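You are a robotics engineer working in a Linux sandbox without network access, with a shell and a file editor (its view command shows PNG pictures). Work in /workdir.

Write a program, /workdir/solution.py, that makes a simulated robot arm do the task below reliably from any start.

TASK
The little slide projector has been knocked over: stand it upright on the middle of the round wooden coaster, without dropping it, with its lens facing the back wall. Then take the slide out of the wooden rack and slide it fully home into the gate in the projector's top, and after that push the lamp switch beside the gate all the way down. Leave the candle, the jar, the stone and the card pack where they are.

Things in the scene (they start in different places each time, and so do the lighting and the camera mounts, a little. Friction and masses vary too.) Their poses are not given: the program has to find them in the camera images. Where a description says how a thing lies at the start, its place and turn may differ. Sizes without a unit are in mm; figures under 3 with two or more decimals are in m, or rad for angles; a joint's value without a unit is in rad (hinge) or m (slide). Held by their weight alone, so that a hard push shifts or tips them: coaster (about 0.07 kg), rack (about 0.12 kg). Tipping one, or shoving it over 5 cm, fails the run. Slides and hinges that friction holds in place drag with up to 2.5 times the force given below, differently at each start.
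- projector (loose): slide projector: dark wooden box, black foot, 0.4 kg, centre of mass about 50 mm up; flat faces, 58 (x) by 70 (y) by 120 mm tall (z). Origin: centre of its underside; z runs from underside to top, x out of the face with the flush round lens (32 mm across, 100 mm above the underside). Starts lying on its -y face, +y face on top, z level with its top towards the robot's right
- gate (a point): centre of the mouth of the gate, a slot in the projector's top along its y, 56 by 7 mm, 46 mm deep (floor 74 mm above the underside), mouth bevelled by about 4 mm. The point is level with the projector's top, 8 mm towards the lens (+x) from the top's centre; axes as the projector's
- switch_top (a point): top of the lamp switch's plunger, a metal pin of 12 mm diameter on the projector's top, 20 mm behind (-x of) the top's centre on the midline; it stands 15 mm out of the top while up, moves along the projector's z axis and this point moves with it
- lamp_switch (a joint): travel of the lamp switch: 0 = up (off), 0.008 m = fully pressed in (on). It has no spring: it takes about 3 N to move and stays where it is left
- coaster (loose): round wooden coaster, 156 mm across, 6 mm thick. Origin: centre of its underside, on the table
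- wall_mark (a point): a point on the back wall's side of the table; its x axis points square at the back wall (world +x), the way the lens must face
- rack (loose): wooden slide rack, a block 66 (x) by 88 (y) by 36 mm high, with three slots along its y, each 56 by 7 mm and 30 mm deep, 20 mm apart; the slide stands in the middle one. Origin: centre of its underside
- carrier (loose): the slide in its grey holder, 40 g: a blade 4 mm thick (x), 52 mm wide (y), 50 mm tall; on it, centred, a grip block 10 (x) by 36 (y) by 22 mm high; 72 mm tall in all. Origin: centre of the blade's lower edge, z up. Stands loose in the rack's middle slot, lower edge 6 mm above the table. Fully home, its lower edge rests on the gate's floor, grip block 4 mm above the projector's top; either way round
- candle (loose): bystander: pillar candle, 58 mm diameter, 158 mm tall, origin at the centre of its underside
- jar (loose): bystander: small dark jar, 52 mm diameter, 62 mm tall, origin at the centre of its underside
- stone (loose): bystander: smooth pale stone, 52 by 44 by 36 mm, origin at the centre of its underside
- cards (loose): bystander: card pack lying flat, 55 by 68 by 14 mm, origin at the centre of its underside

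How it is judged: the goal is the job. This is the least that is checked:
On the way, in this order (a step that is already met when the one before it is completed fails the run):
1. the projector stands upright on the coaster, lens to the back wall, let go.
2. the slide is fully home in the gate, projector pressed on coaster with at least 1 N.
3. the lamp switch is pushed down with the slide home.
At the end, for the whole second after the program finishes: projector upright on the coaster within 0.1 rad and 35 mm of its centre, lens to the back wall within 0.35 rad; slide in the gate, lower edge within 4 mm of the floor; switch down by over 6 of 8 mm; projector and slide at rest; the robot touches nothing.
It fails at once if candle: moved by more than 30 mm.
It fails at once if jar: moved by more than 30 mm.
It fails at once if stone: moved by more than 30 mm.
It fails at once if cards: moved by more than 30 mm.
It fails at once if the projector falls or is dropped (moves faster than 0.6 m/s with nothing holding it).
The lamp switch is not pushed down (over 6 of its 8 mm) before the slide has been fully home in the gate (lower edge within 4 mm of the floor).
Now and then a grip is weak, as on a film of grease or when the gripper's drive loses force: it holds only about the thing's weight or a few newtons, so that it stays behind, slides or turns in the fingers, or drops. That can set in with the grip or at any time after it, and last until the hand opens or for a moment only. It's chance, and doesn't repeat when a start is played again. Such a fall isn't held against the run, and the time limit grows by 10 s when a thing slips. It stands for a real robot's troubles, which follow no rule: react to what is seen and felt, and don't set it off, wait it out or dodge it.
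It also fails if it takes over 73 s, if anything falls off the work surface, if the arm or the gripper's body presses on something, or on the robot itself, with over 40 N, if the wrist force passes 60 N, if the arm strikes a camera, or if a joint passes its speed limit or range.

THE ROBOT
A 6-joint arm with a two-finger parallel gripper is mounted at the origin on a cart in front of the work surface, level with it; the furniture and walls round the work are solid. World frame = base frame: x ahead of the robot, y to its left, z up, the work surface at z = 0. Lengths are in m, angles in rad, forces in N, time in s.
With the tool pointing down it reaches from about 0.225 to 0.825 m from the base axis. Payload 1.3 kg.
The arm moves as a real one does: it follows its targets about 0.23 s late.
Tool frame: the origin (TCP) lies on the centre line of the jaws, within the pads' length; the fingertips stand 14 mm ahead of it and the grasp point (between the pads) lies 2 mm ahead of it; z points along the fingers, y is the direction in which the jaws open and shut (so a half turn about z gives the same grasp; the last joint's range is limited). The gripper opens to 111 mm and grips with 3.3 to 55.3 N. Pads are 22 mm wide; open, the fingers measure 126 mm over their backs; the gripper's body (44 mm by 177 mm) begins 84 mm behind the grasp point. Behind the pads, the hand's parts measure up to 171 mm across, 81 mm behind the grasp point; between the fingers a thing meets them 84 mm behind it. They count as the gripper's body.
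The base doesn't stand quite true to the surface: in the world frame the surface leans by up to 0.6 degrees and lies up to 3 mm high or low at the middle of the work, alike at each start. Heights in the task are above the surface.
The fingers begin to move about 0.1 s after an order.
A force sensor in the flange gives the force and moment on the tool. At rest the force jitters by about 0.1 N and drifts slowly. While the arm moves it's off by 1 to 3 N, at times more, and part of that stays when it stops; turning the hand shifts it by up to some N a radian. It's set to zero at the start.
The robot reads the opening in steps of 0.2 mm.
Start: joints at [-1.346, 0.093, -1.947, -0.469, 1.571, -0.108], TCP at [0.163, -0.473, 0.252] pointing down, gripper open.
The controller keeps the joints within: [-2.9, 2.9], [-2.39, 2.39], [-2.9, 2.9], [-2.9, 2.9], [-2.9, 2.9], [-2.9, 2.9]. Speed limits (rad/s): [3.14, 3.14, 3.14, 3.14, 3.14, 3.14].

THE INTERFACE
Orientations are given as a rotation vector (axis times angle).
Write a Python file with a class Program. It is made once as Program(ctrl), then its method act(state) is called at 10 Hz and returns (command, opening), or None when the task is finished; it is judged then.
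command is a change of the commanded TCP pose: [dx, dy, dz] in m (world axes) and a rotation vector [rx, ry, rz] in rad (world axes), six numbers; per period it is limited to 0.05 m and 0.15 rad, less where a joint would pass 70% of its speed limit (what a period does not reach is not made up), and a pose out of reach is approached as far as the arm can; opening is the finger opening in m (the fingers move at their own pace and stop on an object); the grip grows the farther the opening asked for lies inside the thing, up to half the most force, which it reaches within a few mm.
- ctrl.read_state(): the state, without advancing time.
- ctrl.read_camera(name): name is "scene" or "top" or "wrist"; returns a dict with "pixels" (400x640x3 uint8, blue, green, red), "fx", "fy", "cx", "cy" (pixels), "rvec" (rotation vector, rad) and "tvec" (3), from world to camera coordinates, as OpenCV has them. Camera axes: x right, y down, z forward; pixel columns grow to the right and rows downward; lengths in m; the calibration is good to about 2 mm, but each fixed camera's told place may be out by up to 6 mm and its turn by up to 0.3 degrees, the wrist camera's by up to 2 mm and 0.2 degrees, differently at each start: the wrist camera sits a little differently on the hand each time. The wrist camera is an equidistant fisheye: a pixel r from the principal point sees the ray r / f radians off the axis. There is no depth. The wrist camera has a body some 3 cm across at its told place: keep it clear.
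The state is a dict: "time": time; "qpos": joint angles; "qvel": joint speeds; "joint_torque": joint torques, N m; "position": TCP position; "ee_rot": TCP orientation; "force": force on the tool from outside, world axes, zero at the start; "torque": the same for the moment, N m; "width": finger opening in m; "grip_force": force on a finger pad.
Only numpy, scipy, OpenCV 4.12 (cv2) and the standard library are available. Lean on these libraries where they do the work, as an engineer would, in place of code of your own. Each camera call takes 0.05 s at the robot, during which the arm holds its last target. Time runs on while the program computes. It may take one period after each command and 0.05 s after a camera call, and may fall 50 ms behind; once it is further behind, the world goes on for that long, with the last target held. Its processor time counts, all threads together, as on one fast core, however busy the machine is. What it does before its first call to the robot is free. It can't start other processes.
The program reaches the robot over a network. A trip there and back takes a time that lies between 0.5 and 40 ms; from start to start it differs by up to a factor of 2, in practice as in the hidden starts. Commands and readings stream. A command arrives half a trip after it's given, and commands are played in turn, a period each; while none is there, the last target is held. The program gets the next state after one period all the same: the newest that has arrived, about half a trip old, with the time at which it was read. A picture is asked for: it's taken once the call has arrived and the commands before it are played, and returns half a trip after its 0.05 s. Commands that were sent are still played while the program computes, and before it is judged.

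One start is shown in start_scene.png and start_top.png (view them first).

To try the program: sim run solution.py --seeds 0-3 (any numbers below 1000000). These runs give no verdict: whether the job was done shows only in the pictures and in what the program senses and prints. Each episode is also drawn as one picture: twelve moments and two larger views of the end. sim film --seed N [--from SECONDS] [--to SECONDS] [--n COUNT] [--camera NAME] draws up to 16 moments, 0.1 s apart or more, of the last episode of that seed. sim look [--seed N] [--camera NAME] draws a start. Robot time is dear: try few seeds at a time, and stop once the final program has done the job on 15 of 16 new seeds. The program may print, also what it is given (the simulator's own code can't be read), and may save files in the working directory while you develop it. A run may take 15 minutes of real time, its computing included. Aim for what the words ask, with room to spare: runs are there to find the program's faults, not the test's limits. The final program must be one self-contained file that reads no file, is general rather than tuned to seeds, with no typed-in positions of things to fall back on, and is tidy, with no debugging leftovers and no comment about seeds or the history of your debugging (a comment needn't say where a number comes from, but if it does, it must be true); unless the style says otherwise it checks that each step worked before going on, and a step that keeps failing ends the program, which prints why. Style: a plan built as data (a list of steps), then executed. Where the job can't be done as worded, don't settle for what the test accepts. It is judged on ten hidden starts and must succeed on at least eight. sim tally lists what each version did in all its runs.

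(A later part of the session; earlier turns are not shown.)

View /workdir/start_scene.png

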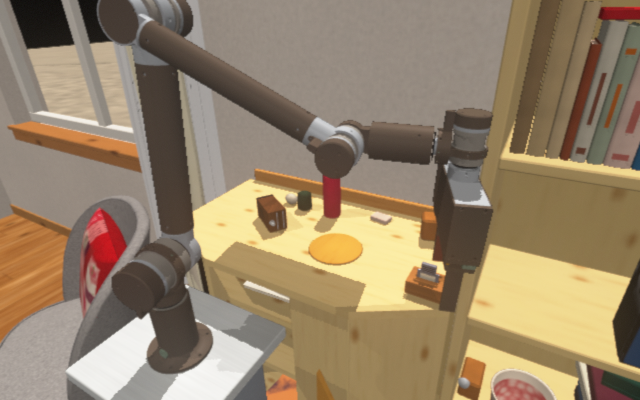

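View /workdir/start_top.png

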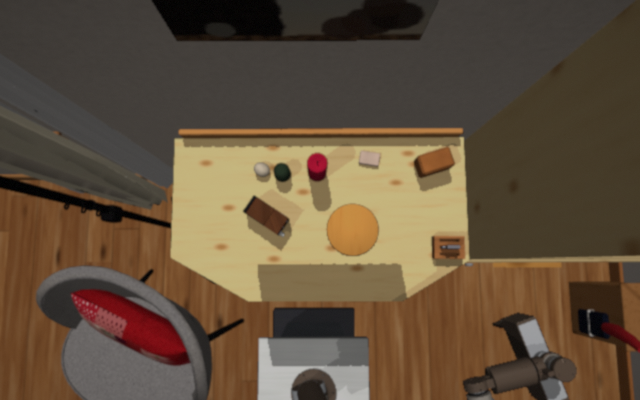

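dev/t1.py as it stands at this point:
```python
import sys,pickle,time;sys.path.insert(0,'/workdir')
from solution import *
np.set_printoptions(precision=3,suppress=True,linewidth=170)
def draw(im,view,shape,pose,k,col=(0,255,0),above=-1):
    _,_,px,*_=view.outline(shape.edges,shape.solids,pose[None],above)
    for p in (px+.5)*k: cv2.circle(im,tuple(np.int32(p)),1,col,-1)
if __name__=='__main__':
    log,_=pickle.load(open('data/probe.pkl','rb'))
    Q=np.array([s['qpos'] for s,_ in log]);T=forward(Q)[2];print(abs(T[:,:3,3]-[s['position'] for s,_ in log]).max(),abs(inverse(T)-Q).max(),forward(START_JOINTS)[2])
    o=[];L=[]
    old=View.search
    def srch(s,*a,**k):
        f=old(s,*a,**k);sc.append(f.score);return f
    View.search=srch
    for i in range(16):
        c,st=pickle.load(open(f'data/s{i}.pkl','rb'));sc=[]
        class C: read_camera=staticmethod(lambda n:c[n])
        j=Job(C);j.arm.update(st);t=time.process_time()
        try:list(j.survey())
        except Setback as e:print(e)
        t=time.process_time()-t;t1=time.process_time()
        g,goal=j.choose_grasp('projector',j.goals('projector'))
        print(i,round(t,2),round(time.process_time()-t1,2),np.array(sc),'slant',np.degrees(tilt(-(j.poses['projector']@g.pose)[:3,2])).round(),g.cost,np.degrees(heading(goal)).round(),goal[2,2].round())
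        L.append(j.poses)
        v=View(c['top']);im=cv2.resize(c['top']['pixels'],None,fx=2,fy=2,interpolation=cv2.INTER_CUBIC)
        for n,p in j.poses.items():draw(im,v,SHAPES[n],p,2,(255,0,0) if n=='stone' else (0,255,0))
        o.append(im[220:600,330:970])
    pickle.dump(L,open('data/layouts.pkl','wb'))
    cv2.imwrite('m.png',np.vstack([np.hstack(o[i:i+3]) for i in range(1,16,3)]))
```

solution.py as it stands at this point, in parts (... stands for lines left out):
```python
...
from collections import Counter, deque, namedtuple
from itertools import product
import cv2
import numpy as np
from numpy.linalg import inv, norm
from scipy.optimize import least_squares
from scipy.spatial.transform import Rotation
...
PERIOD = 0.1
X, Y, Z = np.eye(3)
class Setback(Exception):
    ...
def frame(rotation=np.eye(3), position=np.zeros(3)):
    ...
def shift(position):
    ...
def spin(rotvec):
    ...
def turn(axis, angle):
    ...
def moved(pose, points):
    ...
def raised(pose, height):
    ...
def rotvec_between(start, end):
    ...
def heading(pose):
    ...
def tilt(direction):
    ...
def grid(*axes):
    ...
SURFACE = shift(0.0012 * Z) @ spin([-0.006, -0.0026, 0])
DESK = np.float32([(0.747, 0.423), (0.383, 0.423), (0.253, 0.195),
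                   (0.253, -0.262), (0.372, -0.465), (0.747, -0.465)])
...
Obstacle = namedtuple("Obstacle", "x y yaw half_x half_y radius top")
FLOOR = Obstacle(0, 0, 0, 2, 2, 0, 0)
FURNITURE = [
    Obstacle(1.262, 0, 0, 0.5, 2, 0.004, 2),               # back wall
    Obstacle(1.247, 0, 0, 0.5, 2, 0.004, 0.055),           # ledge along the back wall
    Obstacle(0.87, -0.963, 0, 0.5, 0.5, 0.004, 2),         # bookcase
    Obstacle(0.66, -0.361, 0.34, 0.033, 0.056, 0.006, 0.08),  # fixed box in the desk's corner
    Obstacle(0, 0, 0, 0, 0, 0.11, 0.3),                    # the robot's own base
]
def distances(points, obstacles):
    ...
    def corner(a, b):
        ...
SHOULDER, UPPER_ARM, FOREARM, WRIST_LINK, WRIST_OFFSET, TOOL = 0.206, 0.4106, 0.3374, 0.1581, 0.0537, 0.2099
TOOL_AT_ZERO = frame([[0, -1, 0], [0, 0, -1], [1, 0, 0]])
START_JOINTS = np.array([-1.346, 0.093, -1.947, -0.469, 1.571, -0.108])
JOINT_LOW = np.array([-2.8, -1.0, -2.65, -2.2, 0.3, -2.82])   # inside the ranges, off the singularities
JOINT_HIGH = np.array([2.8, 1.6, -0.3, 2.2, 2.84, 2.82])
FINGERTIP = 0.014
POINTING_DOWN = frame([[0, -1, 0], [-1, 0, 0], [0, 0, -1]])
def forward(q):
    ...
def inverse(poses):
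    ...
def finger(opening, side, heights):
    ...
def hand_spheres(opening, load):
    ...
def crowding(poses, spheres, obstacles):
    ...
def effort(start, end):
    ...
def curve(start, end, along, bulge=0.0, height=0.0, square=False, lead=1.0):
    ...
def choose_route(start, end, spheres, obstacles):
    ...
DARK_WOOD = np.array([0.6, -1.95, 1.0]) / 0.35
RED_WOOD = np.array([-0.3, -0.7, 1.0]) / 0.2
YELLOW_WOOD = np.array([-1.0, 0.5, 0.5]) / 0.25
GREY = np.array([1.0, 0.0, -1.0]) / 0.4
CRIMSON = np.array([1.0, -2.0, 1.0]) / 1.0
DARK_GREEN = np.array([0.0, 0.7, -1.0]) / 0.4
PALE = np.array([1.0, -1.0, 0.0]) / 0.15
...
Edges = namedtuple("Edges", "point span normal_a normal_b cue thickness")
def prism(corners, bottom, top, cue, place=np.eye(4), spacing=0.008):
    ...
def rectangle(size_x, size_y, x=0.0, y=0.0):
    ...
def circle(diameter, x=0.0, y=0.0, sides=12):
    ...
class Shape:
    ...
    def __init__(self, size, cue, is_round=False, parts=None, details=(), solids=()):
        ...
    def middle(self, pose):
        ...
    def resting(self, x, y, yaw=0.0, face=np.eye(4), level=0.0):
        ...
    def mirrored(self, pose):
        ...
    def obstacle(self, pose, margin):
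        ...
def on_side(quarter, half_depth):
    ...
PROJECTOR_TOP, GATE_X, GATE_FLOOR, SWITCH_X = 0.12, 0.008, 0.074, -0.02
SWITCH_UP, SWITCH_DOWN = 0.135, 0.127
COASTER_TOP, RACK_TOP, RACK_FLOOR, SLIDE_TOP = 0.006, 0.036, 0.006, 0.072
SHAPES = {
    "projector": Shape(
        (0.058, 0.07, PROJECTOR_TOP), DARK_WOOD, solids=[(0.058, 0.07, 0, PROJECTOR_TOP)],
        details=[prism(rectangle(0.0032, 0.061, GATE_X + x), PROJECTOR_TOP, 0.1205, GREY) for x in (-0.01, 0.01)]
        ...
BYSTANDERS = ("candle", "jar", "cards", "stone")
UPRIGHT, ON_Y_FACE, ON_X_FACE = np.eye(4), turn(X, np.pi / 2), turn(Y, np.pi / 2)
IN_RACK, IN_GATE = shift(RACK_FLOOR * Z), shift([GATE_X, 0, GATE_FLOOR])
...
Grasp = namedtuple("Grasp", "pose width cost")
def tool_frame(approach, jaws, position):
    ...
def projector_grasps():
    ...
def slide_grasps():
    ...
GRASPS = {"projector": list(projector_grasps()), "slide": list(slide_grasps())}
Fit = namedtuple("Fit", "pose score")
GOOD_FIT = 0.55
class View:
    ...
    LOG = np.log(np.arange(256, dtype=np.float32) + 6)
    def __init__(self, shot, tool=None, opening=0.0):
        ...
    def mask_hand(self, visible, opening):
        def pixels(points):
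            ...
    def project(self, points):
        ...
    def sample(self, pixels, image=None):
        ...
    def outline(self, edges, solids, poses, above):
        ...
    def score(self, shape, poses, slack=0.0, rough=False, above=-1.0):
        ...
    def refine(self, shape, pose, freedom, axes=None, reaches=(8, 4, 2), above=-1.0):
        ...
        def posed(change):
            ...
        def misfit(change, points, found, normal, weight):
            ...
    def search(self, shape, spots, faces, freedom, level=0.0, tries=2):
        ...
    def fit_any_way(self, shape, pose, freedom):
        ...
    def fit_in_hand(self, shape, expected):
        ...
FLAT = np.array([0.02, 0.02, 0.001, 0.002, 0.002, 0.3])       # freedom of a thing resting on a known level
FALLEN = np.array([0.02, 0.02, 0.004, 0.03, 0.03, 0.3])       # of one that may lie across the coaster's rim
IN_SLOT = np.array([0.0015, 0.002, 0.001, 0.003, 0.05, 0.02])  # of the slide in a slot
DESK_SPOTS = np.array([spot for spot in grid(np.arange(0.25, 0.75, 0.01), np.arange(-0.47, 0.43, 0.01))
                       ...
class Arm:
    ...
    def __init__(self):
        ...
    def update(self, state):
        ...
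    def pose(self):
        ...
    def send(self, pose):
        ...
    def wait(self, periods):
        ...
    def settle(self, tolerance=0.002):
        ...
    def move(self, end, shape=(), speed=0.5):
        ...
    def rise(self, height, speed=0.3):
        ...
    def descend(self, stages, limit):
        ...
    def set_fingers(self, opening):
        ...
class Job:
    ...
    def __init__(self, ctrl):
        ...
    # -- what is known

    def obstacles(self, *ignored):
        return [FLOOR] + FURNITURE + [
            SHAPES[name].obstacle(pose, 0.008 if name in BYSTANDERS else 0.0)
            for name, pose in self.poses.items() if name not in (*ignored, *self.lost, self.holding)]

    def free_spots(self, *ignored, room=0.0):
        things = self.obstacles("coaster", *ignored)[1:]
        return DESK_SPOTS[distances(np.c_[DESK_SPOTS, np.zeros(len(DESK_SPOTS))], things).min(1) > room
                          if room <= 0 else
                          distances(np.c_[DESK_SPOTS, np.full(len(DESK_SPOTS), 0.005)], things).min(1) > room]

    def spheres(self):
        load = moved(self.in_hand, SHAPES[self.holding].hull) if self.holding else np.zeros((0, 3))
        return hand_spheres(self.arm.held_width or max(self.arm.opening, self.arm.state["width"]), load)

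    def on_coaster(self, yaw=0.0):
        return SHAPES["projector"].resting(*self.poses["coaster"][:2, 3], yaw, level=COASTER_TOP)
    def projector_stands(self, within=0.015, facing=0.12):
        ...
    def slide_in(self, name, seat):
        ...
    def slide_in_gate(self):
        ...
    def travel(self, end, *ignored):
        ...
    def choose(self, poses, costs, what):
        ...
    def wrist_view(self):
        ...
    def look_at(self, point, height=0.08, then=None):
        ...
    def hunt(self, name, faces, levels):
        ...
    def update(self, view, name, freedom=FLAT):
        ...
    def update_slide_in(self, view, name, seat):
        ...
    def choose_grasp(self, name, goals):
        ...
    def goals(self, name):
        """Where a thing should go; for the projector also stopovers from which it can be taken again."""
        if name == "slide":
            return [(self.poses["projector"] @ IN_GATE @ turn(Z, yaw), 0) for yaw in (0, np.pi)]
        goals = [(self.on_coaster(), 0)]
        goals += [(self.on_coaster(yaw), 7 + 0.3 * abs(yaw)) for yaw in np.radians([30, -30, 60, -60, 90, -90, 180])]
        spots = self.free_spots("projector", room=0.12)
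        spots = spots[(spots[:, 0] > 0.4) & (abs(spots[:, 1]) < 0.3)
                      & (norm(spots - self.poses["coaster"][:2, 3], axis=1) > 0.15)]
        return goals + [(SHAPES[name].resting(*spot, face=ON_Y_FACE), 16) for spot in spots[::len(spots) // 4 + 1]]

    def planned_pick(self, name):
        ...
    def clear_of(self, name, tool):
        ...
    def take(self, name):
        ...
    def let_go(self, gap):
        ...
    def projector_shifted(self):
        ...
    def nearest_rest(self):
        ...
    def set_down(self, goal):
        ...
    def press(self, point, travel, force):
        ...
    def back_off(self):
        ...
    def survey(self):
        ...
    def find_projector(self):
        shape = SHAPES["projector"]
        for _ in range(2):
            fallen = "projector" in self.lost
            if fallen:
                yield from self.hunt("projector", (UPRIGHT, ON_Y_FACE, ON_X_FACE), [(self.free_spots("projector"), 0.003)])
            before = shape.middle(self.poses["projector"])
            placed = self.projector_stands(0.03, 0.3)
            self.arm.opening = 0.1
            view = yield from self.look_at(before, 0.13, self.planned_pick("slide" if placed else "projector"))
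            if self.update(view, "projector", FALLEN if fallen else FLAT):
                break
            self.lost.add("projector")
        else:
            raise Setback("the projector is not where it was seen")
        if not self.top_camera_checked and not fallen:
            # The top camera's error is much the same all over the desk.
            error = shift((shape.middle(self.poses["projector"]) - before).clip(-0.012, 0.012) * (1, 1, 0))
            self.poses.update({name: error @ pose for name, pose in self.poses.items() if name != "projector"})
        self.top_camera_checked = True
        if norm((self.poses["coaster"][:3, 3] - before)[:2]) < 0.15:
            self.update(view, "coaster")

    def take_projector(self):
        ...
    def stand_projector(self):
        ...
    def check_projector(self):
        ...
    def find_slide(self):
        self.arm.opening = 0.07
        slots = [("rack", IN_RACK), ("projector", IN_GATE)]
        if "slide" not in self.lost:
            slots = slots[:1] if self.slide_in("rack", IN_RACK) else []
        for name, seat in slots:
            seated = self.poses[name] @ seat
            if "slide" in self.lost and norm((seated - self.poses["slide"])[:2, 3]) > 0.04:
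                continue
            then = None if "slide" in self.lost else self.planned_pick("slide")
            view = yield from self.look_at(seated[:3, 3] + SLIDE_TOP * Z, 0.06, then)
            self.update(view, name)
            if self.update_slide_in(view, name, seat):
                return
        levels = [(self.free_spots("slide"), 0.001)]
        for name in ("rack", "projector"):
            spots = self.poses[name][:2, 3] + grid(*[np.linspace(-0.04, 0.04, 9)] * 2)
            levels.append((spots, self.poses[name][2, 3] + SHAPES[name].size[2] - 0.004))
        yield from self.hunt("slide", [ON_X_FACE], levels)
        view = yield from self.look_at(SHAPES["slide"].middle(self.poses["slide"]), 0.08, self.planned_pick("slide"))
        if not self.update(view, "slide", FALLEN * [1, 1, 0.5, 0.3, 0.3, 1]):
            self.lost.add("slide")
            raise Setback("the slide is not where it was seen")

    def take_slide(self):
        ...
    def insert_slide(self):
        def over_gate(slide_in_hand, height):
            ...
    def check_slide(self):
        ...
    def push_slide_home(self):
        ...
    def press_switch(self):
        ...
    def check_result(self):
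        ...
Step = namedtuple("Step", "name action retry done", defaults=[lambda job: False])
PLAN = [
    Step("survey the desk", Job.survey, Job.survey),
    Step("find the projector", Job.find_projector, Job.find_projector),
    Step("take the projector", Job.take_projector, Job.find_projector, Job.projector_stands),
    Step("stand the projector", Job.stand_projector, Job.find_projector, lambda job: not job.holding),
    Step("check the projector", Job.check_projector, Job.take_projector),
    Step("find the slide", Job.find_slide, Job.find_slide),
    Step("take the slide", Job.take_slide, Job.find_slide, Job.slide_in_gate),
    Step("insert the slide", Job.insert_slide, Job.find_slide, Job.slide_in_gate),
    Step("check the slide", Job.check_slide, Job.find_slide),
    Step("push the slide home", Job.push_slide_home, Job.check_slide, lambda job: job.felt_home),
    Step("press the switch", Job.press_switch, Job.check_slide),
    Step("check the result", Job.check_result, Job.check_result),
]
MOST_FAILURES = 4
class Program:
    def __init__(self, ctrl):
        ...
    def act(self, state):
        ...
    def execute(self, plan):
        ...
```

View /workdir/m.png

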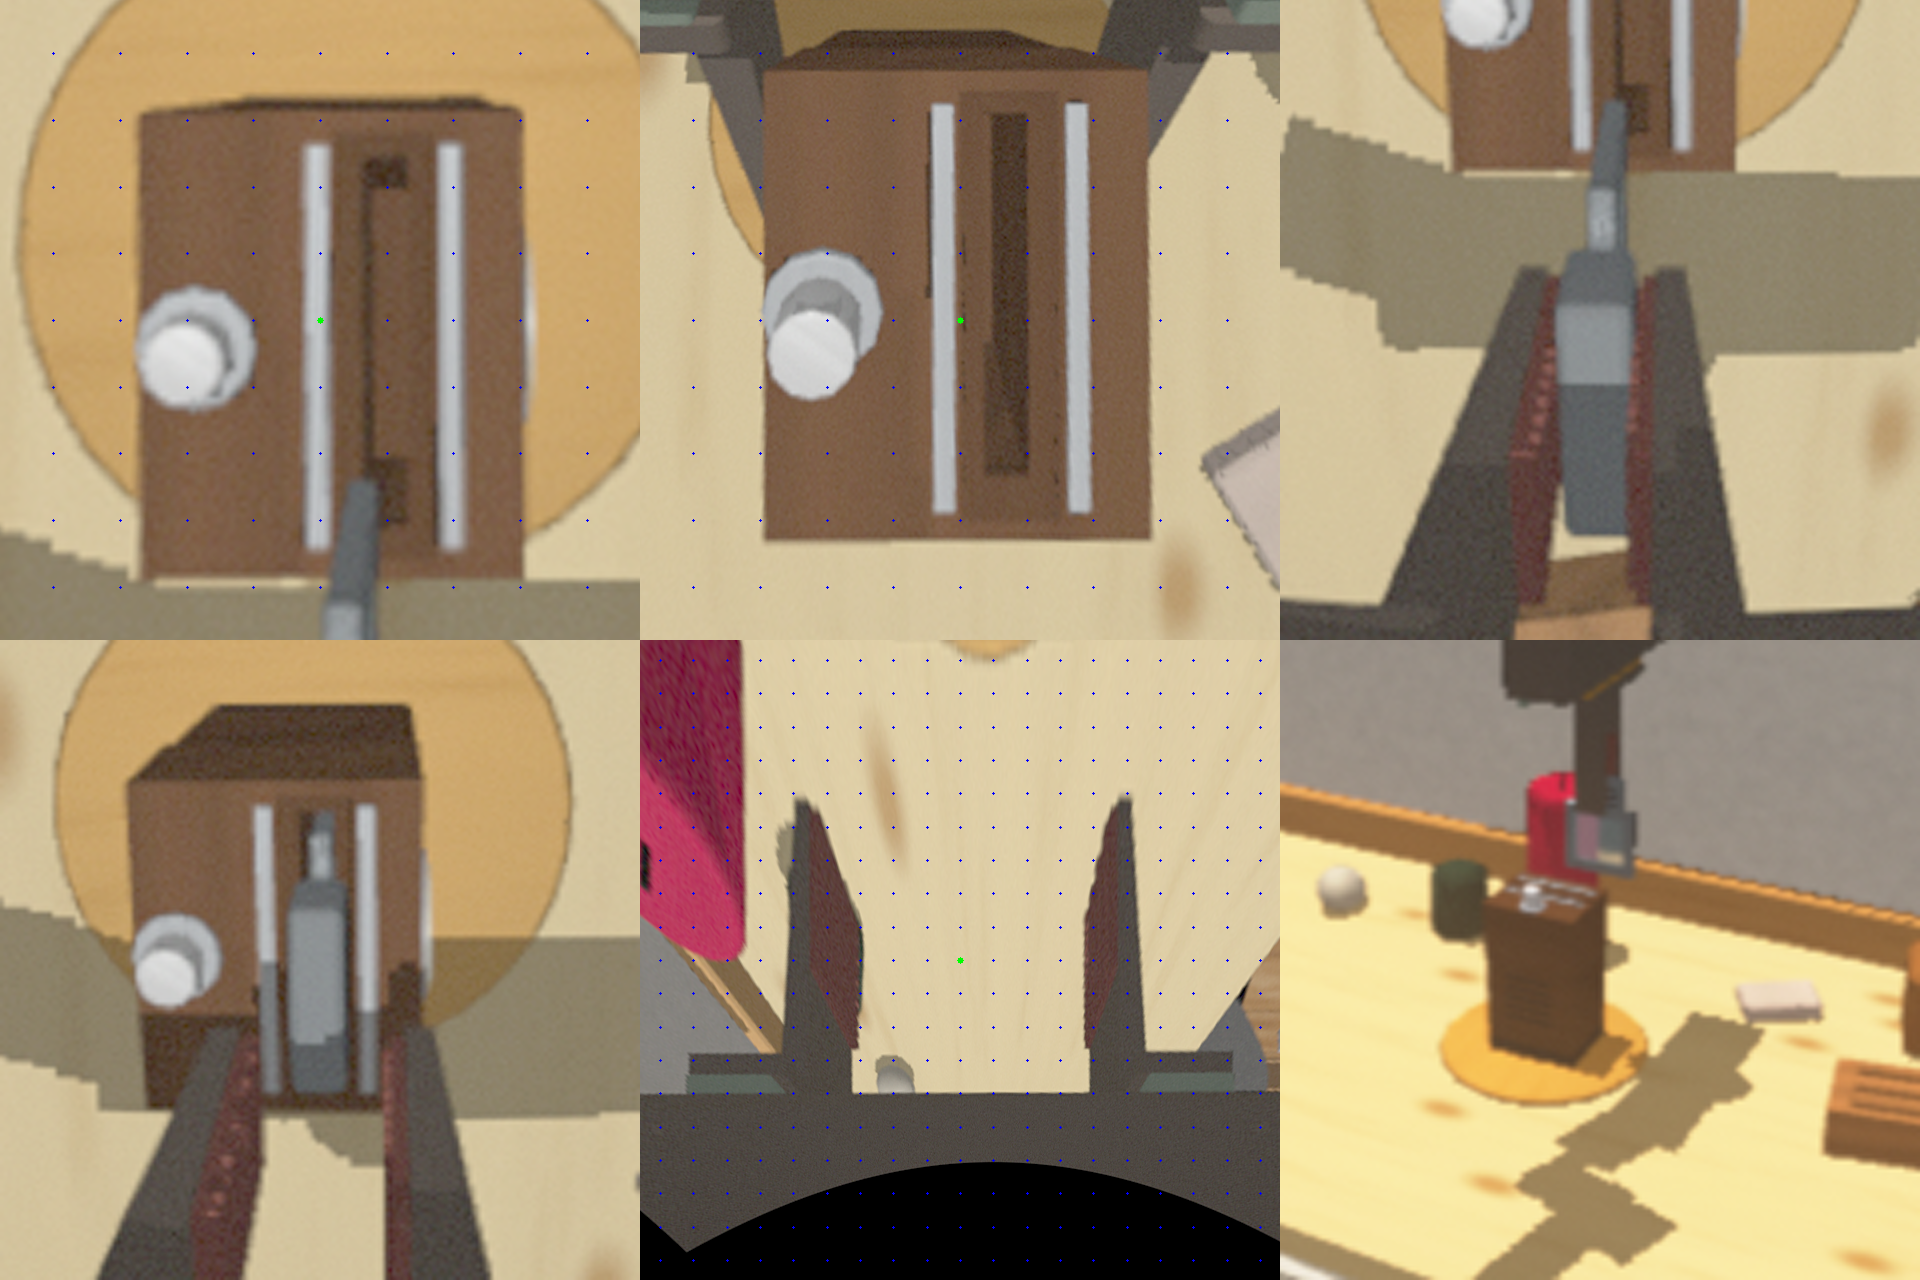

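```bash
cd /workdir; python3 - <<'E'
s=open('solution.py').read()
a=s.index("    def free_spots");b=s.index("    def spheres(self)")
s=s[:a]+'''    def free_spots(self, *ignored, room=0.0):
        points = np.c_[DESK_SPOTS, np.zeros(len(DESK_SPOTS))]
        return DESK_SPOTS[distances(points, self.obstacles(*ignored)[1:]).min(1) > room]

'''+s[b:]
s=s.replace('self.free_spots("projector", room=0.12)','self.free_spots("projector", "coaster", room=0.12)')
s=s.replace('[(self.free_spots("projector"), 0.003)])','\n                                     [(self.free_spots("coaster"), 0.003)])').replace("ON_X_FACE), \n","ON_X_FACE),\n")
s=s.replace('self.free_spots("slide")','self.free_spots("slide", "coaster")')
open('solution.py','w').write(s)
s=open('dev/t1.py').read()
s=s.replace("        g,goal=j.choose_grasp('projector',j.goals('projector'))","        try:g,goal=j.choose_grasp('projector',j.goals('projector'))\n        except Setback as e:print(e)")
s=s.replace("range(1,16,3)","range(0,15,3)")
open('dev/t1.py','w').write(s)
E
export OMP_NUM_THREADS=1; python3 dev/t1.py
```

View /workdir/m.png

```text
0.0001743143185583551 9.43689570931383e-16 [[ 0.327 -0.945  0.     0.163]
 [-0.945 -0.327  0.    -0.473]
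 [-0.    -0.    -1.     0.252]
 [ 0.     0.     0.     1.   ]]
0 0.42 0.02 [0.933 0.962 0.717 0.92  0.884 0.563 0.872] slant 45.0 0.0 0.0 1.0
1 0.32 0.02 [0.887 0.962 0.692 0.947 0.859 0.576 0.807] slant 30.0 0.0 0.0 1.0
there is no room to grasp the projector
2 0.33 0.19 [0.95  0.961 0.685 0.94  0.789 0.533 0.864] slant 30.0 0.0 0.0 1.0
3 0.29 0.02 [0.9   0.963 0.754 0.873 0.878 0.644 0.76 ] slant 52.0 0.0 0.0 1.0
4 0.32 0.2 [0.952 0.973 0.657 0.966 0.838 0.556 0.624] slant 30.0 0.0 -180.0 1.0
5 0.36 0.04 [0.899 0.979 0.657 0.987 0.811 0.529 0.764] slant 22.0 0.0 0.0 1.0
6 0.29 0.03 [0.531 0.94  0.626 0.861 0.645 0.52  0.731] slant 52.0 0.0 0.0 1.0
7 0.39 0.21 [0.864 0.973 0.717 0.958 0.854 0.655 0.785] slant 60.0 0.0 60.0 1.0
8 0.35 0.03 [0.913 0.975 0.683 0.979 0.81  0.626 0.714] slant 45.0 0.0 0.0 1.0
9 0.42 0.04 [0.932 0.964 0.699 0.956 0.859 0.666 0.822] slant 22.0 0.0 0.0 1.0
10 0.42 0.22 [0.669 0.938 0.623 0.899 0.742 0.631 0.724] slant 22.0 0.8 -180.0 1.0
11 0.39 0.03 [0.918 0.964 0.634 0.578 0.845 0.463 0.688] slant 30.0 0.0 0.0 1.0
12 0.42 0.19 [0.876 0.971 0.652 0.963 0.841 0.554 0.815] slant 30.0 0.8 -180.0 1.0
13 0.4 0.02 [0.677 0.939 0.613 0.873 0.685 0.74  0.781] slant 45.0 0.0 0.0 1.0
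14 0.32 0.02 [0.906 0.965 0.721 0.914 0.856 0.936 0.802] slant 15.0 0.8 0.0 1.0
15 0.32 0.03 [0.622 0.961 0.628 0.917 0.685 0.591 0.607] slant 52.0 0.0 0.0 1.0
```

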